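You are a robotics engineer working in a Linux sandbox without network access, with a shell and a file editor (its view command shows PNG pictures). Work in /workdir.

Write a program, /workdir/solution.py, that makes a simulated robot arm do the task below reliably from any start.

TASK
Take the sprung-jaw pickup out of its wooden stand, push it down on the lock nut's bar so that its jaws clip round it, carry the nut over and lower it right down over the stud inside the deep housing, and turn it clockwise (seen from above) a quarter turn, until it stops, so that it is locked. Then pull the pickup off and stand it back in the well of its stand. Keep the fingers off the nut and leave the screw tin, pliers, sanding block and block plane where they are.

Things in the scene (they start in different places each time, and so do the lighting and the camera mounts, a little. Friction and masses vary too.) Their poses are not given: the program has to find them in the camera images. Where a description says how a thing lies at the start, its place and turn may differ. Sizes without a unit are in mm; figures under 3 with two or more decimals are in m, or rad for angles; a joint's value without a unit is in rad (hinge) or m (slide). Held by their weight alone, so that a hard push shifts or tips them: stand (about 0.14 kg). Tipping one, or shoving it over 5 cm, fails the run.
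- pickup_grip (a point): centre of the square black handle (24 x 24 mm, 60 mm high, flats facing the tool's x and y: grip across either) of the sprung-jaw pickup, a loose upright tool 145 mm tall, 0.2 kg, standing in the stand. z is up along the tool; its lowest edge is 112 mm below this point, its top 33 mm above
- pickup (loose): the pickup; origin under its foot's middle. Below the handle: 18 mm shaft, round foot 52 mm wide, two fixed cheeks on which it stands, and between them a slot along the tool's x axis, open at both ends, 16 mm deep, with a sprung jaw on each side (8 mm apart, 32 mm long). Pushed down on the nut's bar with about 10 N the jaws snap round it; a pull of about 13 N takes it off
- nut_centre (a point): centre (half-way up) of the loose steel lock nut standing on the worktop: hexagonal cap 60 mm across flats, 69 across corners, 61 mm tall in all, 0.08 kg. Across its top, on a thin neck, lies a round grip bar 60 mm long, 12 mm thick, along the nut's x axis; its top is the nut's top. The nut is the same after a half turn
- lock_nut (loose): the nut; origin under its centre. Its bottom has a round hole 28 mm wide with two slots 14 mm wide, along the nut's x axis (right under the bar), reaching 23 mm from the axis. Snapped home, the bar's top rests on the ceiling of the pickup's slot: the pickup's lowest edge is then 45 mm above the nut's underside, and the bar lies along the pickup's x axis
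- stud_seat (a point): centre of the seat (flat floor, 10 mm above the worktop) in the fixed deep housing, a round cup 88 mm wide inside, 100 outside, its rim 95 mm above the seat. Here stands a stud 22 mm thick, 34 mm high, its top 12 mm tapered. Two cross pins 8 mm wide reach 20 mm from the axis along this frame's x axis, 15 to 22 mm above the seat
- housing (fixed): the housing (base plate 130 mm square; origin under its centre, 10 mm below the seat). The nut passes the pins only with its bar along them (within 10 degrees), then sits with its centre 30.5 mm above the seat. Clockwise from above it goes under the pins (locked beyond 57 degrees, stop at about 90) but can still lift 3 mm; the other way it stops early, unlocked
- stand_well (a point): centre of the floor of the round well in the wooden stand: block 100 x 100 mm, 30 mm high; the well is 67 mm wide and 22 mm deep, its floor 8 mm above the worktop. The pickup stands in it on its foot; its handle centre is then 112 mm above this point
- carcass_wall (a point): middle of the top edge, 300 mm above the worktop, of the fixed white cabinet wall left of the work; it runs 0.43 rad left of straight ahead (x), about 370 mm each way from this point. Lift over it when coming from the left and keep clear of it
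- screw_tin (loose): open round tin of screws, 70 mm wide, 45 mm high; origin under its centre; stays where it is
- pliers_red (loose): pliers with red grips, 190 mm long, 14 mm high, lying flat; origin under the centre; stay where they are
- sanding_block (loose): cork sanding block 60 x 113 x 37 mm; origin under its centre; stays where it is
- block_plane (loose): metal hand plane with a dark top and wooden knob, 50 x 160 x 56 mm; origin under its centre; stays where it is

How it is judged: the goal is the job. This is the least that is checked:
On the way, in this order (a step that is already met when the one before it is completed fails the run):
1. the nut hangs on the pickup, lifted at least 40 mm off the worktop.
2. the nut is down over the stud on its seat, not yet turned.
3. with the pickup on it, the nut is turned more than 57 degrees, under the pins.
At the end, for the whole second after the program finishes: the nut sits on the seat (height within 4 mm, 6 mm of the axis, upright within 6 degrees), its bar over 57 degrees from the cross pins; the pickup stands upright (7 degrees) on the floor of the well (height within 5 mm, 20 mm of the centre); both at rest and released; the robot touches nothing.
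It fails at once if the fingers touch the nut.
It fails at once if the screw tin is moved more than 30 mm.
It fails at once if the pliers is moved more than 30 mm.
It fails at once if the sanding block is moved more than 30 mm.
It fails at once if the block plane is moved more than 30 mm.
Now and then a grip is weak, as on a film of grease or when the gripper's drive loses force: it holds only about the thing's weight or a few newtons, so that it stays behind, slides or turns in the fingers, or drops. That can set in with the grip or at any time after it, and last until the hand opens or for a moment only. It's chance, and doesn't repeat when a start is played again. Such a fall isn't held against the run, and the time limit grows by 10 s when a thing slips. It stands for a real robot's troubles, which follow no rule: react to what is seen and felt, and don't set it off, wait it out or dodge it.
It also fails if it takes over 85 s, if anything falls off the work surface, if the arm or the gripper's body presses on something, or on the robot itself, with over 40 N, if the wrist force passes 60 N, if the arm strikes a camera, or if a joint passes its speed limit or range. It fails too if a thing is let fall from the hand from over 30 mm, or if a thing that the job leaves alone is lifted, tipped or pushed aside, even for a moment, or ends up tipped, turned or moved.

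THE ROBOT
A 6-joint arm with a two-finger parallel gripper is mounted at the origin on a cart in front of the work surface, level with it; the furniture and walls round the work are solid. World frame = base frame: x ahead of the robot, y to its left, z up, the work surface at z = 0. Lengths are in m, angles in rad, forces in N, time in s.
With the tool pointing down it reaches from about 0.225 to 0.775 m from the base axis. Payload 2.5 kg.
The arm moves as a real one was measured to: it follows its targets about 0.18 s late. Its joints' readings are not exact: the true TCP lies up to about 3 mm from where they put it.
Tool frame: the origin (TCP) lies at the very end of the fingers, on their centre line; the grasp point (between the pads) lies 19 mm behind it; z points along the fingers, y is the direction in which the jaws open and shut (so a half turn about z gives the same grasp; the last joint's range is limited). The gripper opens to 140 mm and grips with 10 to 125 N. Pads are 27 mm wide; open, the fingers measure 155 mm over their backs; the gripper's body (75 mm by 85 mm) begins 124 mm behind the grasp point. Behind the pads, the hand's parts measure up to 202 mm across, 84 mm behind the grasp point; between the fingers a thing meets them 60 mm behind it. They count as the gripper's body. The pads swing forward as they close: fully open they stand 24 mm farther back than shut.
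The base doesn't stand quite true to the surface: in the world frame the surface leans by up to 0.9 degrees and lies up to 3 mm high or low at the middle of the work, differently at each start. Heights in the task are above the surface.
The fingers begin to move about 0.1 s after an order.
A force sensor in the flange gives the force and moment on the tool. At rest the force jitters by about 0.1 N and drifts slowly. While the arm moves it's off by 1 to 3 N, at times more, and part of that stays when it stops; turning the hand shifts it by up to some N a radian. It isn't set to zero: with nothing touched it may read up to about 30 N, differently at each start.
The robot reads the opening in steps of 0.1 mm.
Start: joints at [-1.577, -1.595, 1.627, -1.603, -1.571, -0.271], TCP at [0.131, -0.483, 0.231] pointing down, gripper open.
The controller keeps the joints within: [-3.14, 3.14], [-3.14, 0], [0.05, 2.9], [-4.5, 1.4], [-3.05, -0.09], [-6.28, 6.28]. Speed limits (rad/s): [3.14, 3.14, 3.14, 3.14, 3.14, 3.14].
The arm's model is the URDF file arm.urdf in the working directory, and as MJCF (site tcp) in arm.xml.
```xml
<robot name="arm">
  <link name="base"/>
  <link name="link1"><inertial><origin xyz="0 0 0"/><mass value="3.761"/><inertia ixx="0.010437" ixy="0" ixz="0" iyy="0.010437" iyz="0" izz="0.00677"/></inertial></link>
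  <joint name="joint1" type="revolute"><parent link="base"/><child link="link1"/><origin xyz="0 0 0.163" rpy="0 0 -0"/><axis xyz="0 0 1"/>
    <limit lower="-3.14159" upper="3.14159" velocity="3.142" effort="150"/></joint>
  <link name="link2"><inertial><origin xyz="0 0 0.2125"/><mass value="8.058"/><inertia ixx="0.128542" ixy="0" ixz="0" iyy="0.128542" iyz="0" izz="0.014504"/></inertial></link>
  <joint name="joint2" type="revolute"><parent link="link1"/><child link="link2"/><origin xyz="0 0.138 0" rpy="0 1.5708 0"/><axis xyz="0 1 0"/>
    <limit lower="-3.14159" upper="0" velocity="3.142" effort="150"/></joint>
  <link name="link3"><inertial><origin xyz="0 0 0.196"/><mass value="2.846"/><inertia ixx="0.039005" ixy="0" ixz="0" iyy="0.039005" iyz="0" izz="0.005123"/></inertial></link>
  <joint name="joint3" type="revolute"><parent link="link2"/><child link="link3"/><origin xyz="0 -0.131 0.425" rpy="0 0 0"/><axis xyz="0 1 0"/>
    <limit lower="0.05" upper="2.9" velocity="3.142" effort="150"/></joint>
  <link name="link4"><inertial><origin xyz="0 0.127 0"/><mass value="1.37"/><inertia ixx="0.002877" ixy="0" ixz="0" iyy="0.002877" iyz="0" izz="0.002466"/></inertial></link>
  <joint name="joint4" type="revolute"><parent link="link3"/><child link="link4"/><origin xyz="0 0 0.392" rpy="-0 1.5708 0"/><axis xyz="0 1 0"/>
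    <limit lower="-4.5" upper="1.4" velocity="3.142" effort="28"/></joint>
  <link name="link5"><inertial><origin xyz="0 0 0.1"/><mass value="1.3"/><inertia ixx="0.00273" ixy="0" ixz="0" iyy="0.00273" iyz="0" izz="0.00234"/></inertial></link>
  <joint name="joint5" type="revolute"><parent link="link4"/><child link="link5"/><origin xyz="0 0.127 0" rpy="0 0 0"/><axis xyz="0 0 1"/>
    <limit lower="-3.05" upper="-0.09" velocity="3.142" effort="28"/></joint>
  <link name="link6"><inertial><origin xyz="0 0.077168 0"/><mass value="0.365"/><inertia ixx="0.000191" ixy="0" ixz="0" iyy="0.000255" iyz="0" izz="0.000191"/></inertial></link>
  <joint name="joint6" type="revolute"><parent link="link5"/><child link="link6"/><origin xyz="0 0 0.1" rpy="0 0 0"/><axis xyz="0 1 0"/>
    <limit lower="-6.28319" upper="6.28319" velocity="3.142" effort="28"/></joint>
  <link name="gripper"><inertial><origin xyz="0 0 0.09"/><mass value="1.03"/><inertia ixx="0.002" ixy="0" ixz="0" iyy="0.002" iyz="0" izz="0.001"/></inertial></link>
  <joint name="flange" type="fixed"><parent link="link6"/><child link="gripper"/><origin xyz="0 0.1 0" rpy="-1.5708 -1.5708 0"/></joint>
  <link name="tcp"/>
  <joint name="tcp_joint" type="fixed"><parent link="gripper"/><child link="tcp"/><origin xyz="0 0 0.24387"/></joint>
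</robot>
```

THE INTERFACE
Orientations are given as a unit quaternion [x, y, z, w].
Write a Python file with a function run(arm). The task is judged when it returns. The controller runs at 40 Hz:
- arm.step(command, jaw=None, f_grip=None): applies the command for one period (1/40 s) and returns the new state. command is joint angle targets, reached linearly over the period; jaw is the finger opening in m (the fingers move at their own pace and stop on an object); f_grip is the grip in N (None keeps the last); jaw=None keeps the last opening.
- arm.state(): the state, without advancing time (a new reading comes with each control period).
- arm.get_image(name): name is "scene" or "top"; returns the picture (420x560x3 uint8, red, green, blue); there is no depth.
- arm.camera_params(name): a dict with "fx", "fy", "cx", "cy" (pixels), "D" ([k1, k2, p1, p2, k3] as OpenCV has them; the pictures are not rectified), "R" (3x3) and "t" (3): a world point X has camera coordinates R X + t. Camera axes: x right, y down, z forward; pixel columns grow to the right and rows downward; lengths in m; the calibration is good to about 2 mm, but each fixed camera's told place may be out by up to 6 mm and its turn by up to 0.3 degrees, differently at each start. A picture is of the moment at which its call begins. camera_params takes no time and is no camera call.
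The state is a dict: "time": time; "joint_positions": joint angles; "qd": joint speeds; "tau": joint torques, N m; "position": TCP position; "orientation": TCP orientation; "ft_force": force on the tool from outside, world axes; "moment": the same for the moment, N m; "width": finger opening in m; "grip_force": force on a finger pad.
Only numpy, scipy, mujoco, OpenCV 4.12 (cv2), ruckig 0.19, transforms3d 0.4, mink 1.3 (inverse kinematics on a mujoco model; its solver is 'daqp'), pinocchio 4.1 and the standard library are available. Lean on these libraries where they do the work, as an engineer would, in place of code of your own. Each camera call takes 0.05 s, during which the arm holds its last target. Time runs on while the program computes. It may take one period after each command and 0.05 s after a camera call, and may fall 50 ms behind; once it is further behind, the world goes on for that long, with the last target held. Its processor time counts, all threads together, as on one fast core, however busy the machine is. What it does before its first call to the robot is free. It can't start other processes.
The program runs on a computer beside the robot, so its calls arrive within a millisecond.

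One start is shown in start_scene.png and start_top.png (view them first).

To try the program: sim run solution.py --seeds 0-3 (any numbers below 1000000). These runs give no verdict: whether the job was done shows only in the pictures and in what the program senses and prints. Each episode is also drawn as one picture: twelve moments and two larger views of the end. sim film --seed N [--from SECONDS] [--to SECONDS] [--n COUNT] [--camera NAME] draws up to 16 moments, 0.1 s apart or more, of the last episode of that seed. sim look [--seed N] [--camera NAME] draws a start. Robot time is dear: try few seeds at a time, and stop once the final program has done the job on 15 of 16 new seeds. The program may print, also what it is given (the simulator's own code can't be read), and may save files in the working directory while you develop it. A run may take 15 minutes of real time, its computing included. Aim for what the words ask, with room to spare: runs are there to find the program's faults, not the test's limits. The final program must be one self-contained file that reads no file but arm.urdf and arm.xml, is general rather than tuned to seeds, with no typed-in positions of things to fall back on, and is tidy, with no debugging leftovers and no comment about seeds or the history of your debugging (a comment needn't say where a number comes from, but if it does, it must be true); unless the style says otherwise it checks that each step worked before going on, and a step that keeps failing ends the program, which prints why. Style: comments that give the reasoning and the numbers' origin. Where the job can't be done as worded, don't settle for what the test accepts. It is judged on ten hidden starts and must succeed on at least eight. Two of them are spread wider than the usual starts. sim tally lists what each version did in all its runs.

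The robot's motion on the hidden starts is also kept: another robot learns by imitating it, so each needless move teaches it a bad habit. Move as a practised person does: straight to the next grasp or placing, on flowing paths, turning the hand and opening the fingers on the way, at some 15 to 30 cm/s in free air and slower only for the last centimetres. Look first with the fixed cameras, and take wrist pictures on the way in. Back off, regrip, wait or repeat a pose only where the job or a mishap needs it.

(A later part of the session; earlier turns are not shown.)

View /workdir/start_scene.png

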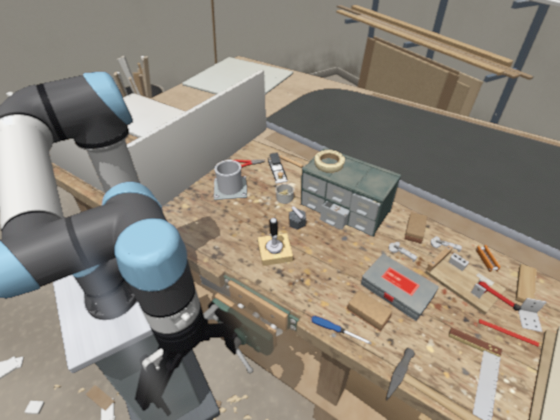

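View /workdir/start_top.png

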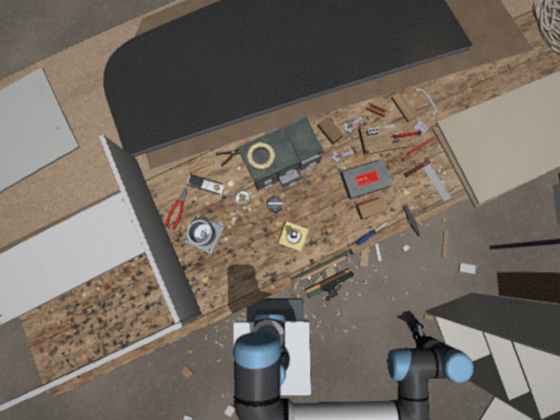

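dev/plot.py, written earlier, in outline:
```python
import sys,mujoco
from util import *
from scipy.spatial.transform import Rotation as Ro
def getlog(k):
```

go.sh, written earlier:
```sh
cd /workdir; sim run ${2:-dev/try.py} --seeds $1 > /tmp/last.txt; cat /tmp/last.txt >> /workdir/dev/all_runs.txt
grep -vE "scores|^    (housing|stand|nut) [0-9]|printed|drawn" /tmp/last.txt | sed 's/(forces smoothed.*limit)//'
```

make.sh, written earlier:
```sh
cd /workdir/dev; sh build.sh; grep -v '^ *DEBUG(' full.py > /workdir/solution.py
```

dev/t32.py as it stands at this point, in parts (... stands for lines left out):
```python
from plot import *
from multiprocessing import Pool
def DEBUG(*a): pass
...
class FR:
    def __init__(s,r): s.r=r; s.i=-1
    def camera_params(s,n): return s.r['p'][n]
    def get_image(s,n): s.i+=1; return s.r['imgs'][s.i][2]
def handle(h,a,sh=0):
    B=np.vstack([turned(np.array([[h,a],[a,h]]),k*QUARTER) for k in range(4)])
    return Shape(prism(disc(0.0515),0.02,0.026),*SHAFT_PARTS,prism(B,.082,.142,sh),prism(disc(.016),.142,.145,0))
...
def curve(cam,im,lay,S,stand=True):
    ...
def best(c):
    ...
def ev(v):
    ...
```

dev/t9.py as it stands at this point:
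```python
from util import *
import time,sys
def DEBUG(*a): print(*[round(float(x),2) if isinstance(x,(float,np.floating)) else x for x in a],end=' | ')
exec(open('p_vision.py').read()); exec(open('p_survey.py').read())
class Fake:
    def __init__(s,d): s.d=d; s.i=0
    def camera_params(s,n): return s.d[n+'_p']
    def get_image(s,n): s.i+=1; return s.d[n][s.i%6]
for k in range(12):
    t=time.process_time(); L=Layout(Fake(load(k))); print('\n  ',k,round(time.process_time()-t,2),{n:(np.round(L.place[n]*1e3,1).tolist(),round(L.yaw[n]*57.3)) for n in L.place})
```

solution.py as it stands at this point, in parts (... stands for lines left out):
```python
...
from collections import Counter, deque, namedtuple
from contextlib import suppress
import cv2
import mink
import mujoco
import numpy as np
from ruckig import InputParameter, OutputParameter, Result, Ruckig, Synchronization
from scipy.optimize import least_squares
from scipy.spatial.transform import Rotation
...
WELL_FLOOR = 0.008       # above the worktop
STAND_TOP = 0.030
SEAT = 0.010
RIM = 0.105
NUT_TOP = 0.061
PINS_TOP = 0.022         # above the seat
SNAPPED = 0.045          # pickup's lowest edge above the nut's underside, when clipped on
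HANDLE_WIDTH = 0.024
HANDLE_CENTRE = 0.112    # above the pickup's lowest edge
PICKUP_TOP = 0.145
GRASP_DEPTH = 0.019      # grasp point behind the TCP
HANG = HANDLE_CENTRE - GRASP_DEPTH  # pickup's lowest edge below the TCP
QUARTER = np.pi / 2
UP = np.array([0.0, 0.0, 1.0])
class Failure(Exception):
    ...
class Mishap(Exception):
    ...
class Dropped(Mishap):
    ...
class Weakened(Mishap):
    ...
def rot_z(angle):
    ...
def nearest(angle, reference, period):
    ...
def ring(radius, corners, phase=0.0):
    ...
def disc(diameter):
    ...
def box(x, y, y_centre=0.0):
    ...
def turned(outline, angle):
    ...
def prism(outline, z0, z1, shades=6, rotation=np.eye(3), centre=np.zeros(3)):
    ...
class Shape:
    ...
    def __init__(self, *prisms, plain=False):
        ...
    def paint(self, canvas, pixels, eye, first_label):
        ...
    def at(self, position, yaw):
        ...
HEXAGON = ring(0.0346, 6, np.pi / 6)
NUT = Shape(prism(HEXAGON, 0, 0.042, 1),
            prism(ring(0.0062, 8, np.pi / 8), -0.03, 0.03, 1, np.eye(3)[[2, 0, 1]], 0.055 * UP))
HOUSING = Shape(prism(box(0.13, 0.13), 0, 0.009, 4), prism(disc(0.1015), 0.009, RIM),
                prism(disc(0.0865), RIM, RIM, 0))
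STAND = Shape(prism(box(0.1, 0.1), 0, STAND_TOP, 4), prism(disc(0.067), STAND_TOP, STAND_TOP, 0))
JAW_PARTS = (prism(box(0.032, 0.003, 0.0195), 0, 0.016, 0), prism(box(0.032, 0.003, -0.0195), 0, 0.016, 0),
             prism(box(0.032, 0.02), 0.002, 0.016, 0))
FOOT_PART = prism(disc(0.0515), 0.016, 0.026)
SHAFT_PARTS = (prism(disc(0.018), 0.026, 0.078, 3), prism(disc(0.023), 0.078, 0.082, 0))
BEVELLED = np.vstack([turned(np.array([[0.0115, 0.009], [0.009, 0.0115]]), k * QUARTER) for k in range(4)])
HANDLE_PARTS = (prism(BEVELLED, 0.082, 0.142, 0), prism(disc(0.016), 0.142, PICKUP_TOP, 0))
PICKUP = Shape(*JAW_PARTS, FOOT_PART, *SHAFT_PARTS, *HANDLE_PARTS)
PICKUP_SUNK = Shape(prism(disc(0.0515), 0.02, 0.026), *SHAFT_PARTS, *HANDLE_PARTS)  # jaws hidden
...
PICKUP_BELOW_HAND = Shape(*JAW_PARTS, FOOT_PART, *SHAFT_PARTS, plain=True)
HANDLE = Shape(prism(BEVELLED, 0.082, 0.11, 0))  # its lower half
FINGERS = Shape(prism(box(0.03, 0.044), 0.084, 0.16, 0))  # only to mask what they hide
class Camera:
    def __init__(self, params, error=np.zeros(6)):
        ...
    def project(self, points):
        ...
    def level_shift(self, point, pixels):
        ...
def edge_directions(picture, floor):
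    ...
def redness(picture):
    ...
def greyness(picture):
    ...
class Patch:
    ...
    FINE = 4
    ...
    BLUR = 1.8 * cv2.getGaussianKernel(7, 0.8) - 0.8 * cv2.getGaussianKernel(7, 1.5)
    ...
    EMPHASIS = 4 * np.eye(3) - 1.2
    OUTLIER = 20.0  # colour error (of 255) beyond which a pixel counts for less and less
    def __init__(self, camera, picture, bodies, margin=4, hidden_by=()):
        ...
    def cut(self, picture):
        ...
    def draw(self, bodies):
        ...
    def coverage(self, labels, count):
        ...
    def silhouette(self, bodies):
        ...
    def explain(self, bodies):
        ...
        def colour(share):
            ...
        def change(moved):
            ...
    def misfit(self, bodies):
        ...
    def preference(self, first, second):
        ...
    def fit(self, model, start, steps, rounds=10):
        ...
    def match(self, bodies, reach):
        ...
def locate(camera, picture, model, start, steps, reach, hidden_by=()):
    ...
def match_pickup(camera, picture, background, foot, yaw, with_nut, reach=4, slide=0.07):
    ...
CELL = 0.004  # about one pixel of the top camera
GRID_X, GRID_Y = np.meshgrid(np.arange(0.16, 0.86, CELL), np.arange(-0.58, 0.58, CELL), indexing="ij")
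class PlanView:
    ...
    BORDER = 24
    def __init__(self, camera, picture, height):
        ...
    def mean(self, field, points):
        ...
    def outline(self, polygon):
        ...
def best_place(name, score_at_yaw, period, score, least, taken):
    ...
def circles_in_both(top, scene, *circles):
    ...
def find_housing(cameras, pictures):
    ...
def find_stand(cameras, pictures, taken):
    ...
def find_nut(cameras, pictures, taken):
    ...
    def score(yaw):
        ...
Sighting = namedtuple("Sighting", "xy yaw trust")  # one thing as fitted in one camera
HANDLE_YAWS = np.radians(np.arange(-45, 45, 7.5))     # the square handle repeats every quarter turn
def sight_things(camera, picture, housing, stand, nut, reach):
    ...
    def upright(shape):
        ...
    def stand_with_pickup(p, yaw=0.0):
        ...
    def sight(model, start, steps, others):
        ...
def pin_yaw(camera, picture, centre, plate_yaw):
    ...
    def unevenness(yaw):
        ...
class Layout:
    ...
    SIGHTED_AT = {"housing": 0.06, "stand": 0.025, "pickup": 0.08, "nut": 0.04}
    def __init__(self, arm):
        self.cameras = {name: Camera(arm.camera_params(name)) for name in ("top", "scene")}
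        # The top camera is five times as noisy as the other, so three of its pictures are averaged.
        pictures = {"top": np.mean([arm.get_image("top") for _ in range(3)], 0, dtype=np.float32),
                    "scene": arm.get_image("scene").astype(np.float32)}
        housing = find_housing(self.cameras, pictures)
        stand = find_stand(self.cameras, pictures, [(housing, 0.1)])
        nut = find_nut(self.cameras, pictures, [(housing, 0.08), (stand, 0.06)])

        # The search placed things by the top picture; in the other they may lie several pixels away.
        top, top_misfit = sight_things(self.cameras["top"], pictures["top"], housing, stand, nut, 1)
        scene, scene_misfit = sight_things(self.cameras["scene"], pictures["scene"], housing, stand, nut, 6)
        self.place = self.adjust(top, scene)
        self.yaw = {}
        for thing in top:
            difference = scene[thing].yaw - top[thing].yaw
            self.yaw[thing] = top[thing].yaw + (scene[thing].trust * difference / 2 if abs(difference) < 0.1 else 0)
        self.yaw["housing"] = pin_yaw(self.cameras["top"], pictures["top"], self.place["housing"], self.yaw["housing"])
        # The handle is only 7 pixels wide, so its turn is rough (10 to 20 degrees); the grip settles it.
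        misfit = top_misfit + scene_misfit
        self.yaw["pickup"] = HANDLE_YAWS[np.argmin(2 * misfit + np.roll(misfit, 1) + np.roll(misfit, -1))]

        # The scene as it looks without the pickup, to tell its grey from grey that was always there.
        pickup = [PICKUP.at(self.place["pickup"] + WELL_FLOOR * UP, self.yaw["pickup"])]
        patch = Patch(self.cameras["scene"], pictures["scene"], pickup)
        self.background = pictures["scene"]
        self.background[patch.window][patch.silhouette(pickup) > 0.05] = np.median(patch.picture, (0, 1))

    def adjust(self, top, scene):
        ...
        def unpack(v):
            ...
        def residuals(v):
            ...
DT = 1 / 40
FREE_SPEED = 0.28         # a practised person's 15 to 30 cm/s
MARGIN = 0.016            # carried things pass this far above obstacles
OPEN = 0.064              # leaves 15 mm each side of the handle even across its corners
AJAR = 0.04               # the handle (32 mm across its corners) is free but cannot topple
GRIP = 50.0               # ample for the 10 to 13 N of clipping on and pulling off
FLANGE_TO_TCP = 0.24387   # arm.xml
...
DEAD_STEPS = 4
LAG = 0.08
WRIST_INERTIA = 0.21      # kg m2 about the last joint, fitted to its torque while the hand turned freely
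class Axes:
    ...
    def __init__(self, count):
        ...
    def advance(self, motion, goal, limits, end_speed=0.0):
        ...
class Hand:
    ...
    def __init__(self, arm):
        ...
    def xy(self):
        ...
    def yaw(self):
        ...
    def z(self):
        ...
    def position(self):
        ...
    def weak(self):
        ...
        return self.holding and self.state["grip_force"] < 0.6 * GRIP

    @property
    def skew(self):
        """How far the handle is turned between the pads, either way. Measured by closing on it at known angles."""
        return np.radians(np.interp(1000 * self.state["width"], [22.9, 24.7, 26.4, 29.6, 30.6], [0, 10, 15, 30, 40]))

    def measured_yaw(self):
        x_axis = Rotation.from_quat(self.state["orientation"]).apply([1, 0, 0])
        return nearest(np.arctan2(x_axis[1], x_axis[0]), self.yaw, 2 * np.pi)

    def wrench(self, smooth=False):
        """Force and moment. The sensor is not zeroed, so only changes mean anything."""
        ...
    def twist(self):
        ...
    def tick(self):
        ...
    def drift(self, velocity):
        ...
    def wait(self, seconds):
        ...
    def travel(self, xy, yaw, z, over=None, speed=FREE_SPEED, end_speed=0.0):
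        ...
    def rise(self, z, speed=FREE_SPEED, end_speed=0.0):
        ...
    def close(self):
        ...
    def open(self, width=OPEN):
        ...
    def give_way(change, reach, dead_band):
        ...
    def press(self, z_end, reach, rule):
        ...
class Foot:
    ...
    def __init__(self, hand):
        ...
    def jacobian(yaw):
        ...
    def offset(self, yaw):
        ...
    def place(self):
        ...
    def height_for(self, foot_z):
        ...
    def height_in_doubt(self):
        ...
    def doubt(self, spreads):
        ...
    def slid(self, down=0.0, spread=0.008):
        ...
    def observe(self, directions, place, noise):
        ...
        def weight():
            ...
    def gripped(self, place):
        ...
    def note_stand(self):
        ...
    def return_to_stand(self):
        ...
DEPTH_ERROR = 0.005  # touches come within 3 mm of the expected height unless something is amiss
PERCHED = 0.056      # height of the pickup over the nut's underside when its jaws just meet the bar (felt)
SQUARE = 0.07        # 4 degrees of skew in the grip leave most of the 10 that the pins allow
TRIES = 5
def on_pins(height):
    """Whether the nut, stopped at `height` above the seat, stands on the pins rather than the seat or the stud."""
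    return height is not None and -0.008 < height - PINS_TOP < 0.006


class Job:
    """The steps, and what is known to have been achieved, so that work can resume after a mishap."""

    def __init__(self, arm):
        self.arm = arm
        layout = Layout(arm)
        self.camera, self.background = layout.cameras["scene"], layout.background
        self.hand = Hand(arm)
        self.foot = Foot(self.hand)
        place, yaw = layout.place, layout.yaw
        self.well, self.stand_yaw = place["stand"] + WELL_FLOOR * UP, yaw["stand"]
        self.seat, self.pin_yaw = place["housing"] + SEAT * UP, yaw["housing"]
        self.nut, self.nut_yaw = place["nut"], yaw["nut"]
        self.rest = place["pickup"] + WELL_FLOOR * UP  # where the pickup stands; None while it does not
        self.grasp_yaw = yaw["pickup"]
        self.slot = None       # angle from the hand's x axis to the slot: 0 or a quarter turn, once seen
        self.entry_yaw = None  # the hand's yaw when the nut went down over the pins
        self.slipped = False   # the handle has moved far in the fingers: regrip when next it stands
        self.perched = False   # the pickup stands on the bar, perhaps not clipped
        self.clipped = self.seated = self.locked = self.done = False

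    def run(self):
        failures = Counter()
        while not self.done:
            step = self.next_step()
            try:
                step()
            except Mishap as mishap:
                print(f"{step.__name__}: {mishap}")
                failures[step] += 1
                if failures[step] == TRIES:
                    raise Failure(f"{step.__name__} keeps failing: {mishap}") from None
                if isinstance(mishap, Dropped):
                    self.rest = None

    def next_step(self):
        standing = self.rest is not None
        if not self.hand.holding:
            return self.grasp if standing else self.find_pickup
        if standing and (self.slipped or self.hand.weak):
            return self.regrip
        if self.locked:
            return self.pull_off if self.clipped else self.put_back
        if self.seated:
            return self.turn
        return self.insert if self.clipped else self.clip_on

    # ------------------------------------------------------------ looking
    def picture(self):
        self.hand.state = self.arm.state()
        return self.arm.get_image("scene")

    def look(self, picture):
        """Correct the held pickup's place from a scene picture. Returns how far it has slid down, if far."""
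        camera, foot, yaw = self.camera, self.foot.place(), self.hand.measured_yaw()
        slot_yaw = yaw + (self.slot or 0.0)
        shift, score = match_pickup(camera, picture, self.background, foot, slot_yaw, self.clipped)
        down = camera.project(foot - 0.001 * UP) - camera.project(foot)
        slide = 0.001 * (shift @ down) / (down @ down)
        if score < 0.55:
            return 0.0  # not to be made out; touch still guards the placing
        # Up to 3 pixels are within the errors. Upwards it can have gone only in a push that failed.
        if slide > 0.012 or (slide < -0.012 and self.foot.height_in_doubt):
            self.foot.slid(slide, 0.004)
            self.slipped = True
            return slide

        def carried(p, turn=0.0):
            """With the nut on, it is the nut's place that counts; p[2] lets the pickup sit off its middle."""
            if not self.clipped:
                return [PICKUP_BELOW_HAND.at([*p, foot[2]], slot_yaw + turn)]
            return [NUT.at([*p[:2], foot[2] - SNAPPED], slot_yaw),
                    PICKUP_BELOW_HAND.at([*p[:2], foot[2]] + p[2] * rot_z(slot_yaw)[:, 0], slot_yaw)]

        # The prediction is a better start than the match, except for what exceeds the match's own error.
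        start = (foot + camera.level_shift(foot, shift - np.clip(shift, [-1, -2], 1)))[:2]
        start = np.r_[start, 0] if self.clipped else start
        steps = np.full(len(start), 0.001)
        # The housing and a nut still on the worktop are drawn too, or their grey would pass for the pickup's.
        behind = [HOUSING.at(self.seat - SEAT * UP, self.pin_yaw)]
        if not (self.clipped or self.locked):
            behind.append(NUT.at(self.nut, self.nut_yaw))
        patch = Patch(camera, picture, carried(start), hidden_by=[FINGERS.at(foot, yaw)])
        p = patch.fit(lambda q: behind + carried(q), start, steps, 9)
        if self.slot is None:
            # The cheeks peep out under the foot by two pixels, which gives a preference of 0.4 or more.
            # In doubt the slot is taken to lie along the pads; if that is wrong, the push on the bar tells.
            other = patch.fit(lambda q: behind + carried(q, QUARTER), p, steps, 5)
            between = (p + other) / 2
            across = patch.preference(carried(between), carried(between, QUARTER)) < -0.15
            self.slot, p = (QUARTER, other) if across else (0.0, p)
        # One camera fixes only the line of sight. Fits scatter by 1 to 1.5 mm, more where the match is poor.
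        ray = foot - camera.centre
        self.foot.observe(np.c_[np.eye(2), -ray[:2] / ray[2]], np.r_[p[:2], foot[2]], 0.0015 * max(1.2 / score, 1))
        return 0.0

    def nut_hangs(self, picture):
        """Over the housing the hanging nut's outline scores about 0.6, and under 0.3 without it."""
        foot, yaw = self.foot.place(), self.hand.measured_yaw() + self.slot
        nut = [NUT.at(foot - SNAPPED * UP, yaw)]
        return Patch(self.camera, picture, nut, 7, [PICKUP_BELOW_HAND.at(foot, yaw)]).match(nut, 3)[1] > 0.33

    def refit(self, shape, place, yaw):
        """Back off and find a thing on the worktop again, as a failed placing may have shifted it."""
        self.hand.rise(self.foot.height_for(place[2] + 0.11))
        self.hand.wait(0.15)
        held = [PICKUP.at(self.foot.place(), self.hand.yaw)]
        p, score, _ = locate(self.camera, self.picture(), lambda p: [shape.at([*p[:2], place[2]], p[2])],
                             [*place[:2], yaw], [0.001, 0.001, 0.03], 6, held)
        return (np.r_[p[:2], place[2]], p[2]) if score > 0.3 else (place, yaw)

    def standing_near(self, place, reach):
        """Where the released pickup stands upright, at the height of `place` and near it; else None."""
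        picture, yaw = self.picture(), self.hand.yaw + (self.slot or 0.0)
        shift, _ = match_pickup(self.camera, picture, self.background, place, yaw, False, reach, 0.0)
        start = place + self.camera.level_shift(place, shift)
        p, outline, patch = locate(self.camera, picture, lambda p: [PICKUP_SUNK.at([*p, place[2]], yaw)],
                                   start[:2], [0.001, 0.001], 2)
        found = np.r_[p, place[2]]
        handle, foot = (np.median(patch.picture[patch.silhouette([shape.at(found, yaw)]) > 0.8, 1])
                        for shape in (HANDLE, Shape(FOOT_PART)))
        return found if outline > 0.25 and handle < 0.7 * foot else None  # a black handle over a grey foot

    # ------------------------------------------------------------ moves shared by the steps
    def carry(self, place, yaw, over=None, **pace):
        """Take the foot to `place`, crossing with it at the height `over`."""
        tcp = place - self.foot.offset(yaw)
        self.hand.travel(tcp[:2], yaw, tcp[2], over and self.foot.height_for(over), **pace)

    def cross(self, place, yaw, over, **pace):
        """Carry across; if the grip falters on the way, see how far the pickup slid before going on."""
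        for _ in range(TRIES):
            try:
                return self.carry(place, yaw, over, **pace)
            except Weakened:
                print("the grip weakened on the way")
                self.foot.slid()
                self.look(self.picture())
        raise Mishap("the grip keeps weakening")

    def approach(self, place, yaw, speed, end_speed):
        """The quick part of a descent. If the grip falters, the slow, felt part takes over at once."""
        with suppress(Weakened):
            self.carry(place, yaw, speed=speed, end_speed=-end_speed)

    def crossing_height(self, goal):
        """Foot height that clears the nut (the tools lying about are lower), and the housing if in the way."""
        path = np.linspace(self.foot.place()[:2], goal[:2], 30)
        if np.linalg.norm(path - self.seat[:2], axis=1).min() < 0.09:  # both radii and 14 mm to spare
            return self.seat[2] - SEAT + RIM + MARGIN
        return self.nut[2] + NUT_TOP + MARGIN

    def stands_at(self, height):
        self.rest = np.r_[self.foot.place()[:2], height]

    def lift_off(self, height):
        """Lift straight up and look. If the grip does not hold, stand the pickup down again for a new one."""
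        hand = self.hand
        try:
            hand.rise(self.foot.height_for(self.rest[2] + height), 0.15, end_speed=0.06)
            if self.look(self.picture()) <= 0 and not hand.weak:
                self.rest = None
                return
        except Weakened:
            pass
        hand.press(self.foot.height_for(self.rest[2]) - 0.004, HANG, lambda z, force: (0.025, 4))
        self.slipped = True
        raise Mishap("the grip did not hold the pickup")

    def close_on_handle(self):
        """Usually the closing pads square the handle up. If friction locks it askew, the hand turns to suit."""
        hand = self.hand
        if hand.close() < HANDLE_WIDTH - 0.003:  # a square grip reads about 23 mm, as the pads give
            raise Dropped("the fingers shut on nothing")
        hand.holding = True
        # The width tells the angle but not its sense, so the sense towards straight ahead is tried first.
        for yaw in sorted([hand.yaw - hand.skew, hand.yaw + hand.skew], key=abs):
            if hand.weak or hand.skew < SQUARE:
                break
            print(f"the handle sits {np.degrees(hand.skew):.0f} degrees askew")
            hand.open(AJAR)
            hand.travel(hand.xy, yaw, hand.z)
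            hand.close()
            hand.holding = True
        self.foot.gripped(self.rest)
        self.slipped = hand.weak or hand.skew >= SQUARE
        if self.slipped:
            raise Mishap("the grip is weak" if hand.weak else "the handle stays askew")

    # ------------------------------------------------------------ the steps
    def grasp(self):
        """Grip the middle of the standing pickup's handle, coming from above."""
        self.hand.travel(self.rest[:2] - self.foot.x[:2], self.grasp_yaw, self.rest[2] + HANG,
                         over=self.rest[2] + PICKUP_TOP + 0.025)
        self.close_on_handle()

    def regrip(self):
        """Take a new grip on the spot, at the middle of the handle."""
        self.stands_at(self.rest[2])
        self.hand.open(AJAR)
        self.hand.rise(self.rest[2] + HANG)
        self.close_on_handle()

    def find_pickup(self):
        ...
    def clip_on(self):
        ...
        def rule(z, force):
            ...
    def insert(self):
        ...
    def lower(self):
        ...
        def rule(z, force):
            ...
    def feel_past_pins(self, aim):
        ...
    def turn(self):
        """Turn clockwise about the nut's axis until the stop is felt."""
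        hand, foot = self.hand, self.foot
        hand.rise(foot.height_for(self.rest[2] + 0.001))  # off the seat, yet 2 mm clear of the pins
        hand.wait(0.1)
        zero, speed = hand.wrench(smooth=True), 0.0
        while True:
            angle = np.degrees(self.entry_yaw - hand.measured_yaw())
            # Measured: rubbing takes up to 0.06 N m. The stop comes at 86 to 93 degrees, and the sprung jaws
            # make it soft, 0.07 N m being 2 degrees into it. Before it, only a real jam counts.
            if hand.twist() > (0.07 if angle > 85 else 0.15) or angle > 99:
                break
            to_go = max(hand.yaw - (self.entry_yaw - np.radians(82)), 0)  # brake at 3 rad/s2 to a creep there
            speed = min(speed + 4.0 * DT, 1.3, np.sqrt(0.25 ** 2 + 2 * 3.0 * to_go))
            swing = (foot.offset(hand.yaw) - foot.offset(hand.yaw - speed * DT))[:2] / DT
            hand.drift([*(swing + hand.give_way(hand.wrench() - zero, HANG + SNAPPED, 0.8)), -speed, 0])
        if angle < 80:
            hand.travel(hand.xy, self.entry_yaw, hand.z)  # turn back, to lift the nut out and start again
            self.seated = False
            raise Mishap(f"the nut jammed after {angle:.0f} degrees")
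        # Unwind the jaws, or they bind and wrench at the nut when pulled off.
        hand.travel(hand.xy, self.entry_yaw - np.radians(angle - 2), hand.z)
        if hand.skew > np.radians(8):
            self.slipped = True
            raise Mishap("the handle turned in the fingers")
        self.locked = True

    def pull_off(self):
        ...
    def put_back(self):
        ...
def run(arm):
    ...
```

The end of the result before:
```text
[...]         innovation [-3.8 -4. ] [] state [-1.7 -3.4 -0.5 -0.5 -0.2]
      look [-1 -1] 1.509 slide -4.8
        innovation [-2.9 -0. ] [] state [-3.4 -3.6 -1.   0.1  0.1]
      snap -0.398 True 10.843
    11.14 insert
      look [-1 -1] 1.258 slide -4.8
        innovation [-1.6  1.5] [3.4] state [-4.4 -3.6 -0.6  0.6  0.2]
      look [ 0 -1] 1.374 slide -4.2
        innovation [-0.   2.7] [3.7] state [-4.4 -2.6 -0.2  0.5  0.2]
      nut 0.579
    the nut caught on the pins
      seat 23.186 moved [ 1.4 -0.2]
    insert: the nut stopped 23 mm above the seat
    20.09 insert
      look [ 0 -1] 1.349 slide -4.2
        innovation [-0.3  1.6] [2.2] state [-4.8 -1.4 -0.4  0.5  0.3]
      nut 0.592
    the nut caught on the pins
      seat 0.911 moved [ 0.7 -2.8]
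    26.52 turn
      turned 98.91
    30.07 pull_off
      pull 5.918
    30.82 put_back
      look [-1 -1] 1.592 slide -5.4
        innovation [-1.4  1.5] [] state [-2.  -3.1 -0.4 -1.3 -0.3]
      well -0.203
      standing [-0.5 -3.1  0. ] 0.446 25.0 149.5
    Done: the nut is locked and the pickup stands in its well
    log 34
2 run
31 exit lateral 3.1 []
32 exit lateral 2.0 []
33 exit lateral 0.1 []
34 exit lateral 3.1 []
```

```bash
cd /workdir/dev && export OPENBLAS_NUM_THREADS=1 && python3 - <<'E'
from plot import *
np.set_printoptions(suppress=True,precision=1,linewidth=220)
r,L=getlog(33); g=L['g']; on=np.flatnonzero((g[1:]>1)&(g[:-1]<=1))
for i in on[:7]: print(round(L['t'][i],2),round(np.degrees(L['yaw'][i])),L['w'][i-1:i+14]*1e3,'\n        ',g[i-1:i+14])
for k in range(9,35):
    r,L=getlog(k); i=np.argmax(L['g']>1); print(k,L['w'][i-2:i+9]*1e3,L['g'][i:i+5],np.abs(L['F'][i-3:i+5]-L['F'][i-5]).max(0))
E
python3 plot.py 33 2.5 10
```

View /tmp/p.png

```text
3.63 7 [35.4 29.2 24.3 24.3 24.3 24.3 24.3 24.3 28.3 34.2 38.8 39.8 40.  40.  40. ] 
         [ 0.1  0.1 47.9 46.6 46.6 46.6 46.6 46.7  0.   0.   0.   0.   0.   0.   0. ]
4.61 0 [36.  30.  26.2 26.  26.  26.  26.  26.  30.  36.  39.4 39.8 40.  40.  40. ] 
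         [ 0.   0.  45.2 45.  45.  45.  45.  45.   0.   0.   0.   0.   0.   0.   0. ]
5.73 15 [36.  30.  24.6 24.  24.  24.  24.  24.  24.  28.1 33.9 38.8 39.8 40.  40. ] 
         [ 0.   0.6 35.9 46.7 46.7 46.7 46.7 46.8 46.8  0.   0.   0.   0.   0.   0. ]
6.23 15 [36.  30.  24.4 23.8 23.8 23.8 23.8 23.8 23.8 27.8 33.7 38.6 39.8 40.  40. ] 
         [ 0.   0.  33.  46.9 46.9 46.9 46.9 46.9 46.9  0.   0.   0.   0.   0.   0. ]
7.18 10 [36.  30.  24.1 22.9 22.9 22.9 22.9 22.9 22.9 22.9 22.8 22.8 22.8 23.2 23.7] 
         [ 0.   0.  11.3 48.2 48.1 48.1 48.1 48.1 48.1 48.2 48.8 49.6 49.6 27.  13.3]
9.13 10 [36.  30.  24.  22.8 22.8 22.8 22.8 22.8 22.8 22.8 22.8 22.8 22.8 22.8 22.8] 
         [ 0.   0.   1.6 48.6 48.6 48.6 48.6 48.6 48.6 48.6 48.7 48.7 48.7 48.7 48.7]
9 [35.4 29.2 23.4 23.1 23.1 23.1 23.1 23.1 23.1 23.1 23.1] [29.3 48.5 48.6 48.6 48.6] [ 2.2  2.3 15.8]
10 [35.4 29.2 23.4 22.9 22.9 22.9 22.9 22.9 22.9 22.9 22.9] [26.  48.5 48.5 48.6 48.6] [ 3.8  5.5 13.9]
11 [35.4 29.2 23.4 23.1 23.1 23.1 23.1 23.1 23.1 23.1 23.1] [29.3 48.5 48.6 48.6 48.6] [ 2.6  1.9 15.2]
12 [41.6 35.4 29.2 23.4 22.9 22.9 22.9 22.9 22.9 22.9 22.9] [ 1.3 25.3 48.6 48.6 48.6] [5.5 4.  2.9]
13 [35.4 29.2 23.4 22.9 22.9 22.9 22.9 22.9 22.9 22.9 22.9] [24.7 48.8 48.8 48.8 48.8] [0.7 6.8 2.9]
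14 [35.4 29.2 23.2 22.9 22.9 22.9 22.9 22.9 22.9 22.9 22.9] [26.9 48.6 48.6 48.6 48.6] [0.8 0.4 1.7]
15 [35.4 29.2 25.6 25.5 25.5 25.5 25.5 25.5 22.9 22.9 22.9] [48.7 48.6 48.6 48.6 48.6] [2.4 1.9 2.8]
16 [48.  41.6 35.4 29.2 23.4 22.9 22.9 22.9 22.9 22.9 22.9] [ 1.9  0.6 26.9 48.8 49. ] [1.6 2.1 8.8]
17 [35.4 29.2 23.4 22.9 22.9 22.9 22.9 22.9 22.9 22.9 22.9] [26.9 48.5 48.5 48.5 48.5] [1.5 0.5 4.3]
18 [35.4 29.2 23.4 22.9 22.9 22.9 22.9 22.9 22.9 22.9 22.9] [24.8 48.8 48.9 48.9 48.9] [0.6 4.5 2.6]
19 [35.4 29.2 23.7 23.2 23.2 23.2 23.2 23.2 23.2 23.2 23.2] [39.9 48.5 48.5 48.5 48.5] [ 0.6  1.3 13.3]
20 [35.4 29.2 23.4 23.1 23.1 23.1 23.1 23.1 23.1 23.1 23.1] [29.3 48.5 48.5 48.5 48.5] [4.2 1.8 2.3]
21 [35.4 29.2 23.4 23.1 23.1 23.1 23.1 23.1 23.1 23.1 23.1] [31.6 48.6 48.7 48.7 48.7] [ 2.5  0.6 13.4]
22 [35.4 29.2 23.4 23.1 23.1 23.1 23.1 23.1 23.1 23.1 23.1] [28.8 48.6 48.6 48.6 48.6] [0.7 1.3 3.2]
23 [35.4 29.2 23.4 22.9 22.9 22.9 22.9 22.9 22.9 22.9 22.9] [28.3 48.4 48.4 48.4 48.4] [1.1 1.4 5.5]
24 [48.  41.6 35.4 29.2 23.4 22.8 22.8 22.8 22.8 22.8 22.8] [ 2.   0.  23.5 48.8 48.8] [2.3 8.2 2.5]
25 [35.4 29.2 23.4 22.9 22.9 22.9 22.9 22.9 22.9 22.9 22.9] [27.6 48.5 48.5 48.5 48.5] [1.4 1.4 3.8]
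26 [35.4 29.2 23.2 22.8 22.8 22.8 22.8 22.8 22.8 22.8 22.8] [23.6 48.6 48.6 48.6 48.6] [0.8 1.1 2.1]
27 [35.4 29.2 25.2 25.  25.  25.  25.  25.  25.  25.  22.9] [48.8 48.6 48.6 48.6 48.6] [0.5 1.3 3.2]
28 [41.6 35.4 29.2 26.5 26.5 26.5 26.5 26.5 26.5 26.5 26.5] [ 2.2 48.7 48.6 48.6 48.6] [1.  4.9 3.5]
29 [35.4 29.2 23.5 23.1 23.1 23.1 23.1 23.1 23.1 23.1 23.1] [35.6 48.7 48.6 48.6 48.6] [ 1.1  1.2 14. ]
30 [54.  48.  41.7 35.4 29.2 23.2 22.9 22.9 22.9 22.9 22.9] [ 1.3  0.2  0.1 25.1 48.5] [1.1 1.4 3.7]
31 [41.6 35.4 29.2 26.5 26.5 26.5 26.5 26.5 26.5 30.5 36.4] [ 2.2 48.7 48.6 48.6 48.6] [1.1 5.3 3.5]
32 [35.4 29.2 23.5 23.1 23.1 23.1 23.1 23.1 23.1 23.1 23.1] [35.6 48.7 48.6 48.6 48.6] [ 0.5  1.4 14.4]
33 [35.4 29.2 24.3 24.3 24.3 24.3 24.3 24.3 28.3 34.2 38.8] [47.9 46.6 46.6 46.6 46.6] [1.  2.3 3.6]
34 [35.4 29.2 23.2 22.9 22.9 22.9 22.9 22.9 22.9 22.9 22.9] [25.5 48.5 48.5 48.5 48.5] [0.7 4.1 3.1]
```

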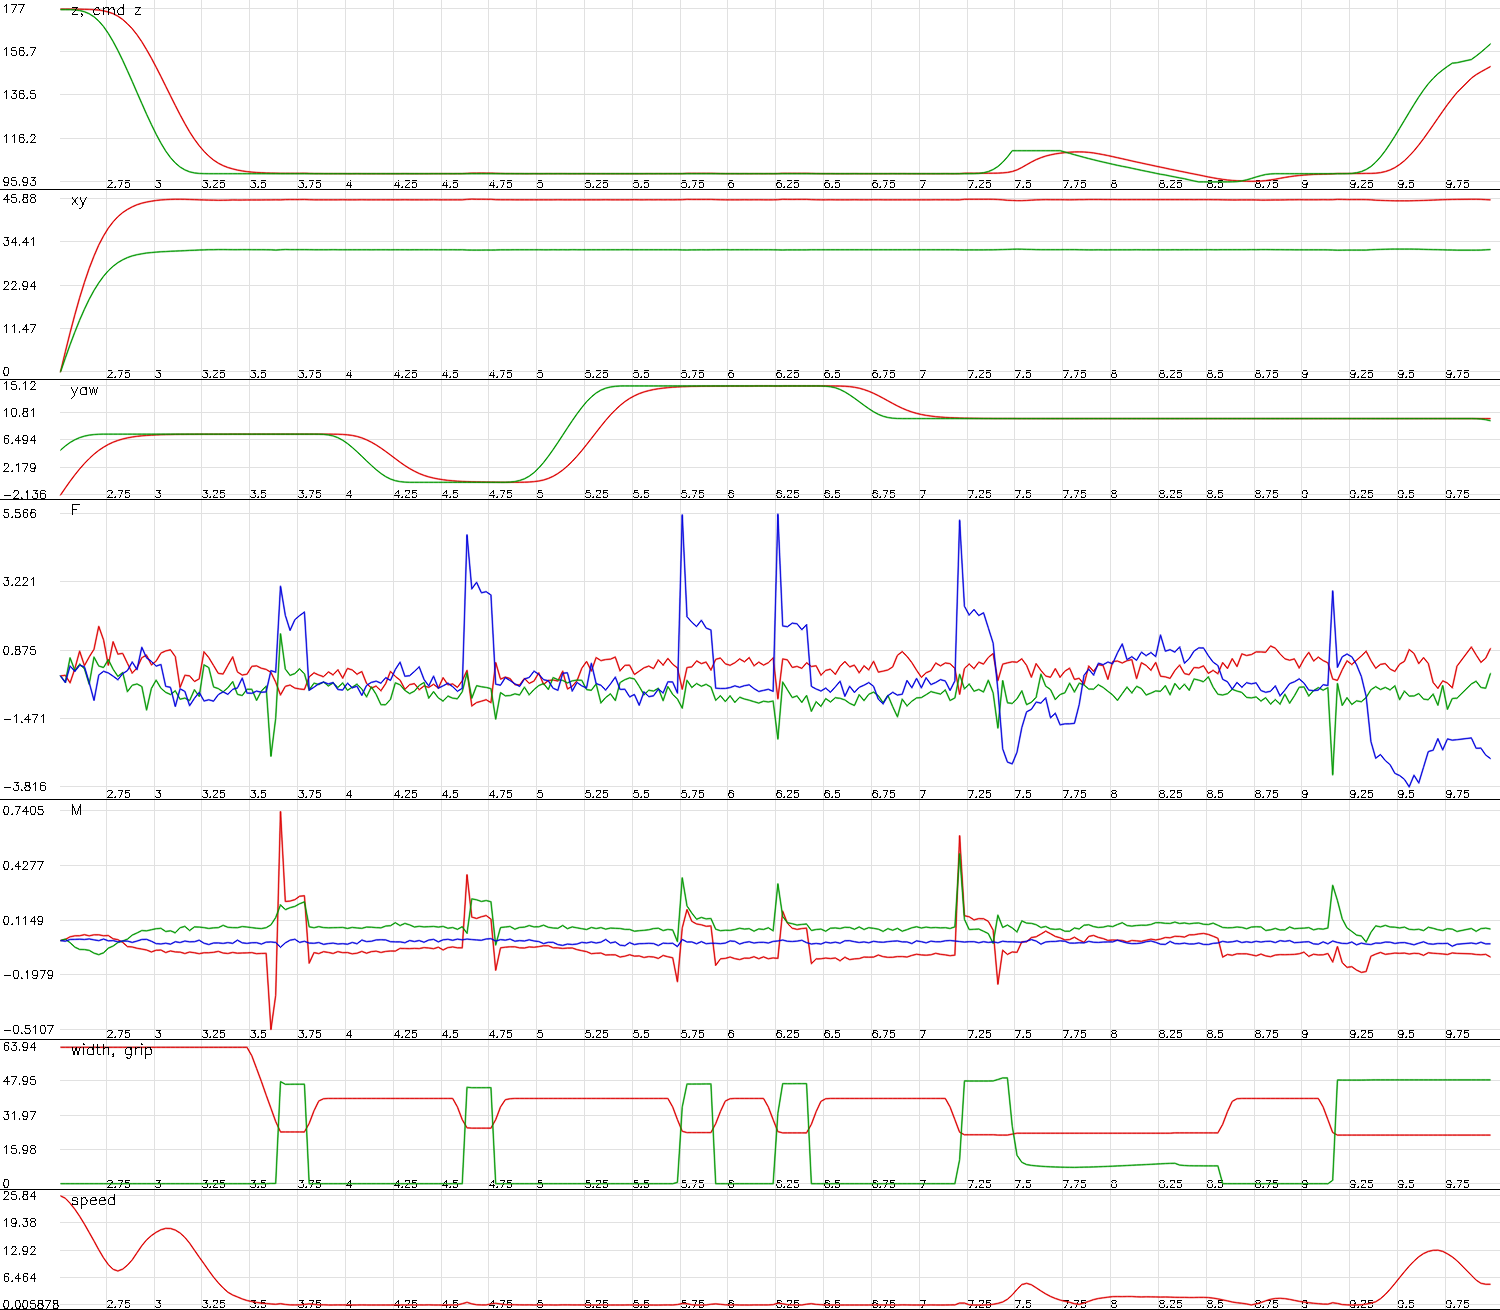

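```bash
cd /workdir/dev && cat > e4_body.py <<'E'
def DEBUG(*a): pass
def run(arm):
    global GRIP
    j=Job(arm); h=j.hand
    h.travel(j.rest[:2],j.grasp_yaw,j.rest[2]+HANG,over=j.rest[2]+.17); z=h.z
    W=lambda:round(h.state['width']*1e3,1)
    def hold(g,n):
        global GRIP
        GRIP=g; o=[]
        for _ in range(n): h.wait(2*DT); o.append(W())
        return o
    for d in (0,12,-20,28,-38):
        if d: h.open(.04); h.travel(h.xy,h.yaw+np.radians(d),h.z)
        h.close(); f=h.wrench()[2]; print('skew',d,'closed',W(),end=' ')
        GRIP=125; h.rise(z+.006,.1); print('lifting hard',W(),hold(125,5),'normal',hold(50,3),end=' ')
        if W()>23.5: print('soft',hold(10,4),'normal',hold(50,3),end=' ')
        print(); ok=W()<23.5; h.rise(z,.1); h.wait(.2)
        if not ok: h.open(.04); h.travel(h.xy,h.yaw-np.radians(d or -15),h.z); h.close(); print('   back',W())
E
cat full.py e4_body.py > e4.py; cd /workdir; sim run dev/e4.py --seeds 103;  sim run dev/e4.py --seeds 24
```

```text
seed 103: ran (19.44 s, 0.44 s of it while the program computed)
  peaks (forces smoothed over 0.04 s; joint_speed as a share of its limit): {'wrist_N': 5.68, 'joint_speed': 0.41}
  printed:
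    skew 0 closed 26.5 lifting hard 23.7 [23.7, 23.7, 23.7, 23.7, 23.7] normal [23.7, 23.7, 23.7] soft [25.2, 25.2, 25.2, 25.2] normal [25.2, 25.2, 25.2] 
       back 22.9
    skew 12 closed 25.2 lifting hard 22.5 [22.5, 22.5, 22.5, 22.5, 22.5] normal [22.5, 22.5, 22.5] 
    skew -20 closed 25.0 lifting hard 22.3 [22.3, 22.3, 22.3, 22.3, 22.3] normal [22.3, 22.3, 22.3] 
    skew 28 closed 27.7 lifting hard 21.9 [22.2, 22.2, 22.2, 22.2, 22.2] normal [22.2, 22.2, 22.2] 
    skew -38 closed 30.5 lifting hard 27.7 [27.7, 27.7, 27.7, 27.7, 27.7] normal [27.7, 27.7, 27.7] soft [29.2, 29.3, 29.3, 29.3] normal [29.3, 29.3, 29.3] 
       back 22.9
seed 103 drawn, picture: /workdir/pics/film_54_103.png
1 run
seed 24: ran (15.91 s, 0.13 s of it while the program computed)
  peaks (forces smoothed over 0.04 s; joint_speed as a share of its limit): {'wrist_N': 20.86, 'joint_speed': 0.41}
  printed:
    skew 0 closed 24.3 lifting hard 21.9 [21.0, 20.9, 20.9, 20.9, 20.9] normal [20.9, 20.9, 20.9] 
    skew 12 closed 23.4 lifting hard 23.4 [23.4, 23.4, 23.4, 23.4, 23.4] normal [22.8, 22.8, 22.8] 
    skew -20 closed 26.0 lifting hard 23.4 [23.4, 23.4, 23.4, 23.4, 23.4] normal [23.4, 23.4, 23.4] 
    skew 28 closed 25.6 lifting hard 23.1 [23.1, 23.1, 23.1, 23.1, 23.1] normal [23.1, 23.1, 23.1] 
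    skew -38 closed 25.8 lifting hard 23.1 [23.1, 23.1, 23.1, 23.1, 23.1] normal [23.1, 23.1, 23.1] 
seed 24 drawn, picture: /workdir/pics/film_55_24.png
1 run
```

```bash
cd /workdir/dev && export OPENBLAS_NUM_THREADS=1 && cat > t35.py <<'E'
exec(open("t32.py").read().split("def handle(")[0])
_st=sight_things
for k in (15,27,28,33):
    r,L=getlog(k); S=[]
    sight_things=lambda *a:(S.append(_st(*a)),S[-1])[1]
    lay=Layout(FR(r)); print(k,np.degrees(lay.yaw['pickup']))
    for m in (S[0][1],S[1][1],S[0][1]+S[1][1]): print('   ',m-m.min(),np.degrees(np.angle(-(m*np.exp(4j*HANDLE_YAWS)).sum()))/4)
print(np.degrees(HANDLE_YAWS))
E
python3 t35.py
```

```text
15 -29.999999999999996
    [16.1  6.5 14.4  8.5 11.9  0.   8.9  8.4 20.2  6.3 23.  18.3] -10.834598365074928
    [ 5.1 16.5  0.  15.7 35.6 67.  77.3 77.8 87.3 92.3 74.4 43.4] -32.433195175518485
    [ 6.7  8.6  0.   9.8 33.1 52.6 71.8 71.9 93.  84.2 83.  47.3] -30.683107723759907
27 22.5
    [25.7 32.2 42.2 35.5 31.7 19.8 18.5 10.   7.4  0.   3.5 13.4] 19.232719092087834
    [ 0.  13.4 53.1 99.1 44.7  9.4  7.  11.8 18.5 15.1 17.8  9.1] 22.713824882788643
    [ 10.7  30.5  80.2 119.5  61.3  14.2  10.4   6.7  10.9   0.    6.2   7.4] 21.194515077958265
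28 0.0
    [28.6 31.8 23.2 17.4 10.7 10.3  1.4  2.9  0.   4.9  9.  21.8] 7.596948476300193
    [125.8 124.2  73.5  25.1   5.2   3.8   0.    8.9   5.3   3.   13.1  61.3] 4.5621390389844905
    [153.  154.6  95.3  41.2  14.6  12.7   0.   10.4   3.9   6.5  20.7  81.7] 5.178943245526228
33 7.499999999999999
    [11.3 17.1  9.9 12.8 10.2  9.1  3.9  4.2  0.5  0.3  0.   9.4] 15.665594360428466
    [113.4 156.2 142.5  82.6  37.3   0.   12.8   2.9  12.3  13.5   7.4  46.9] 9.707034407925228
    [117.7 166.3 145.4  88.4  40.4   2.    9.6   0.    5.7   6.7   0.4  49.3] 10.221717333418093
[-45.  -37.5 -30.  -22.5 -15.   -7.5   0.    7.5  15.   22.5  30.   37.5]
```

```bash
cd /workdir/dev && export OPENBLAS_NUM_THREADS=1 && python3 - <<'E'
def sub(f,a,b):
    s=open(f).read(); assert s.count(a)==1,(f,a,s.count(a)); open(f,'w').write(s.replace(a,b))
def between(f,a,b,new):
    s=open(f).read(); assert s.count(a)==1,a; i=s.index(a); j=s.index(b,i); open(f,'w').write(s[:i]+new+s[j:])
H='p_hand.py'; J='p_job.py'; V='p_vision.py'; S='p_survey.py'
between(H,'''        """How far the handle is turned between''',"    def measured_yaw",'''        """Roughly how far the handle is turned between the pads, either way (from closing at known angles)."""
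        return np.radians(np.interp(self.state["width"], [0.0229, 0.0262, 0.0282, 0.0306], [0, 12, 21, 40]))

''')
between(S,"        misfit = top_misfit + scene_misfit","\n        # The scene as it looks",'''        # The trough of the misfit's fundamental is steadier than its lowest sample.
        self.yaw["pickup"] = np.angle(-(top_misfit + scene_misfit) @ np.exp(4j * HANDLE_YAWS)) / 4
''')
between(J,"    def lift_off(self, height):","    # ------------------------------------------------------------ the steps",'''    def lift_off(self, height):
        """Lift straight up and look. If the grip is not sound, stand the pickup down again for a new one."""
        hand, foot, fault = self.hand, self.foot, "the grip did not hold the pickup"
        with suppress(Weakened):
            hand.rise(foot.height_for(self.rest[2] + height), 0.15, end_speed=0.06)
            if self.look(self.picture()) <= 0 and not hand.weak:
                if hand.skew < SQUARE or self.locked:
                    self.rest = None
                    return
                fault = "the handle sits askew"
                hand.rise(foot.height_for(self.rest[2] + 0.006), 0.15, end_speed=-0.025)
        hand.press(foot.height_for(self.rest[2]) - 0.004, HANG, lambda z, force: (0.025, 4))
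        self.slipped = True
        raise Mishap(fault)

    def close_on_handle(self, tolerance):
        """Usually the closing pads square the handle up. If friction locks it askew, the hand turns to suit."""
        hand = self.hand
        if hand.close() < HANDLE_WIDTH - 0.003:  # a square grip reads about 23 mm, as the pads give
            raise Dropped("the fingers shut on nothing")
        DEBUG('  width', hand.state["width"] * 1e3, hand.state["grip_force"])
        for yaw in (hand.yaw + hand.skew, hand.yaw - hand.skew):  # the width tells the angle but not its sense
            if hand.skew < tolerance:
                break
            print(f"the handle sits {np.degrees(hand.skew):.0f} degrees askew")
            hand.open(AJAR)
            hand.travel(hand.xy, yaw, hand.z)
            hand.close()
        hand.holding = True
        self.foot.gripped(self.rest)
        self.slipped = hand.weak or hand.skew >= tolerance
        if self.slipped:
            raise Mishap("the grip is weak" if hand.weak else "the handle stays askew")

''')
sub(J,'''                         over=self.rest[2] + PICKUP_TOP + 0.025)
        self.close_on_handle()''','''                         over=self.rest[2] + PICKUP_TOP + 0.025)
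        self.close_on_handle(np.radians(10))  # less skew than this mostly goes once the foot is off the floor''')
sub(J,'''        self.hand.rise(self.rest[2] + HANG)
        self.close_on_handle()''','''        self.hand.rise(self.rest[2] + HANG)
        self.close_on_handle(SQUARE)''')
sub(J,"self.slipped = False   # the handle has moved far in the fingers: regrip when next it stands","self.slipped = False   # the handle sits badly in the fingers: regrip when next the pickup stands")
sub(J,"if hand.skew > np.radians(8):","if hand.skew > 2 * SQUARE:")
E
sh make.sh; awk 'length>120' ../solution.py; sh go.sh 104-107
```

```text
seed 104: ran (25.23 s, 0.68 s of it while the program computed)
  peaks : {'wrist_N': 10.04, 'joint_speed': 0.41}
    adjust 9.4 1.6
    pins 0.097
    {'housing': ([593.6, -103.3, -1.5], -7), 'stand': ([494.0, 228.0, 0.5], -22), 'pickup': ([495.3, 224.8, 0.4], -11), 'nut': ([464.5, 95.8, 0.0], 3)}
    0.88 grasp
      width 23.236 47.87
    5.11 clip_on
      look [0 0] 1.534 slide 0.0
      slot 0.664
        innovation [ 0.  -3.8] [] state [-0.5 -2.8 -0.6  0.1 -0.1]
      look [ 0 -1] 1.502 slide -4.7
        innovation [0.3 0.2] [] state [-0.5 -2.6 -0.5  0.2 -0.1]
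      snap -0.579 True 10.332
    8.83 insert
      look [ 0 -1] 1.296 slide -4.7
        innovation [-0.2 -0. ] [-0.3] state [-0.6 -3.1 -0.1  0.1 -0.1]
      look [ 0 -1] 1.611 slide -4.3
        innovation [1.  1.7] [0.1] state [-0.  -2.4  0.5 -0.1 -0.1]
      nut 0.642
      seat -0.282 moved [-0.   0.1]
    14.68 turn
      turned 96.043
    18.03 pull_off
      pull 6.081
    18.78 put_back
      look [-1  0] 1.543 slide -0.8
        innovation [-3.5 -3.6] [] state [-2.9 -2.6 -0.9  3.3 -0.1]
      well -0.375
      standing [-1.1 -4.8  0. ] 0.452 35.0 146.0
    Done: the nut is locked and the pickup stands in its well
    log 36
seed 105: ran (24.96 s, 0.33 s of it while the program computed)
  peaks : {'wrist_N': 12.01, 'joint_speed': 0.47}
    adjust 9.5 1.1
    pins 0.189
    {'housing': ([595.5, -160.2, -0.7], 3), 'stand': ([577.1, 195.3, 0.2], 1), 'pickup': ([576.5, 196.6, 0.2], -25), 'nut': ([445.8, -87.6, -0.4], 32)}
    0.53 grasp
      width 22.94 48.834
    4.83 clip_on
      look [ 0 -2] 1.468 slide -10.0
      slot 0.572
        innovation [1.8 6.4] [] state [ 1.9  4.5  0.4 -0.2  0.2]
      look [ 0 -1] 1.47 slide -4.7
        innovation [-0.  -0.7] [] state [ 2.2  4.2  0.3 -0.6  0.2]
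      snap 2.063 True 11.171
    9.03 insert
      look [ 0 -1] 1.297 slide -4.7
        innovation [ 0.1 -0.8] [-0.1] state [ 2.5  5.1 -1.6 -0.3  0.2]
      look [1 0] 1.399 slide -0.1
        innovation [ 0.8 -1.5] [-0.1] state [ 2.4  4.3 -1.7  0.2  0.2]
      nut 0.656
      seat -0.507 moved [0. 0.]
    14.66 turn
      turned 93.888
    17.86 pull_off
      pull 6.15
    18.61 put_back
      look [ 0 -2] 1.355 slide -9.8
        innovation [1.5 4.4] [] state [ 3.5  4.5  0.8 -3.3  0.1]
      well 1.04
      standing [ 0.6 -0.6  0. ] 0.583 51.0 116.0
    Done: the nut is locked and the pickup stands in its well
    log 38
seed 106: ran (26.64 s, 0.39 s of it while the program computed)
  peaks : {'wrist_N': 11.59, 'joint_speed': 0.41}
    adjust 7.5 0.9
    pins 0.821
    {'housing': ([624.7, 116.4, 2.3], -25), 'stand': ([628.1, -269.2, -0.2], -2), 'pickup': ([626.7, -269.8, -0.2], -3), 'nut': ([429.5, -90.1, 0.0], 17)}
    0.59 grasp
      width 26.048 48.602
    the handle sits 11 degrees askew
    the handle sits 23 degrees askew
    6.19 clip_on
      look [1 0] 1.836 slide -0.7
      slot 0.753
        innovation [ 0.5 -2.6] [] state [-0.4 -1.9 -0.1  0.2 -0.1]
      look [ 0 -1] 1.776 slide -4.7
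        innovation [1.  1.6] [] state [-0.6 -1.2  0.2  0.9 -0.1]
      snap -0.329 True 11.07
    10.39 insert
      look [ 0 -1] 1.474 slide -4.7
        innovation [0.6 0.3] [-0.4] state [-0.4 -1.2  0.6  0.9 -0.1]
      look [1 0] 1.09 slide 0.2
        innovation [ 3.9 -2.4] [-3.6] state [ 0.7 -2.5  0.6  1.8  0. ]
      nut 0.568
      seat 1.46 moved [0.2 0.5]
    16.19 turn
      turned 92.817
    19.29 pull_off
      pull 6.548
    20.04 put_back
      look [0 1] 1.865 slide 4.7
        innovation [-3.4 -3.9] [] state [-2.4 -2.1 -0.4  3.3  0.1]
      well 0.0
      standing [-2.9 -3.8  0. ] 0.577 30.0 132.0
    Done: the nut is locked and the pickup stands in its well
    log 37
seed 107: ran (26.09 s, 0.79 s of it while the program computed)
  peaks : {'wrist_N': 12.88, 'joint_speed': 0.52}
    adjust 4.8 0.9
    pins 0.526
    {'housing': ([538.5, -162.3, 1.2], 39), 'stand': ([561.3, 225.1, -0.7], 13), 'pickup': ([564.3, 224.8, -0.7], -22), 'nut': ([457.9, 104.1, 0.3], -28)}
    0.99 grasp
      width 22.792 48.549
    5.34 clip_on
      look [0 0] 1.488 slide 0.0
      slot 0.409
        innovation [-0.3 -2.7] [] state [-0.7 -1.8 -0.3  0.2 -0.1]
      look [ 0 -1] 1.657 slide -4.7
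        innovation [0.6 1.2] [] state [-0.2 -1.4 -0.1 -0.  -0.1]
      snap -0.417 True 11.918
    9.69 insert
      look [ 0 -1] 1.384 slide -4.7
        innovation [-0.5 -1.4] [0.4] state [-0.7 -2.1  0.2  0.1 -0.1]
      look [0 1] 1.575 slide 4.3
        innovation [-2.2 -4. ] [0.4] state [-0.  -3.8 -0.6 -1.8  0.1]
      nut 0.642
      seat -0.659 moved [0.1 0.6]
    15.77 turn
      turned 89.966
    18.69 pull_off
      pull 6.607
    19.44 put_back
      look [ 0 -1] 1.421 slide -4.8
        innovation [ 1.1 -0.8] [] state [-0.5 -2.  -0.3  0.8 -0. ]
      well -0.376
      standing [-1.  -2.6  0. ] 0.424 29.0 172.5
    Done: the nut is locked and the pickup stands in its well
    log 35
4 run
```

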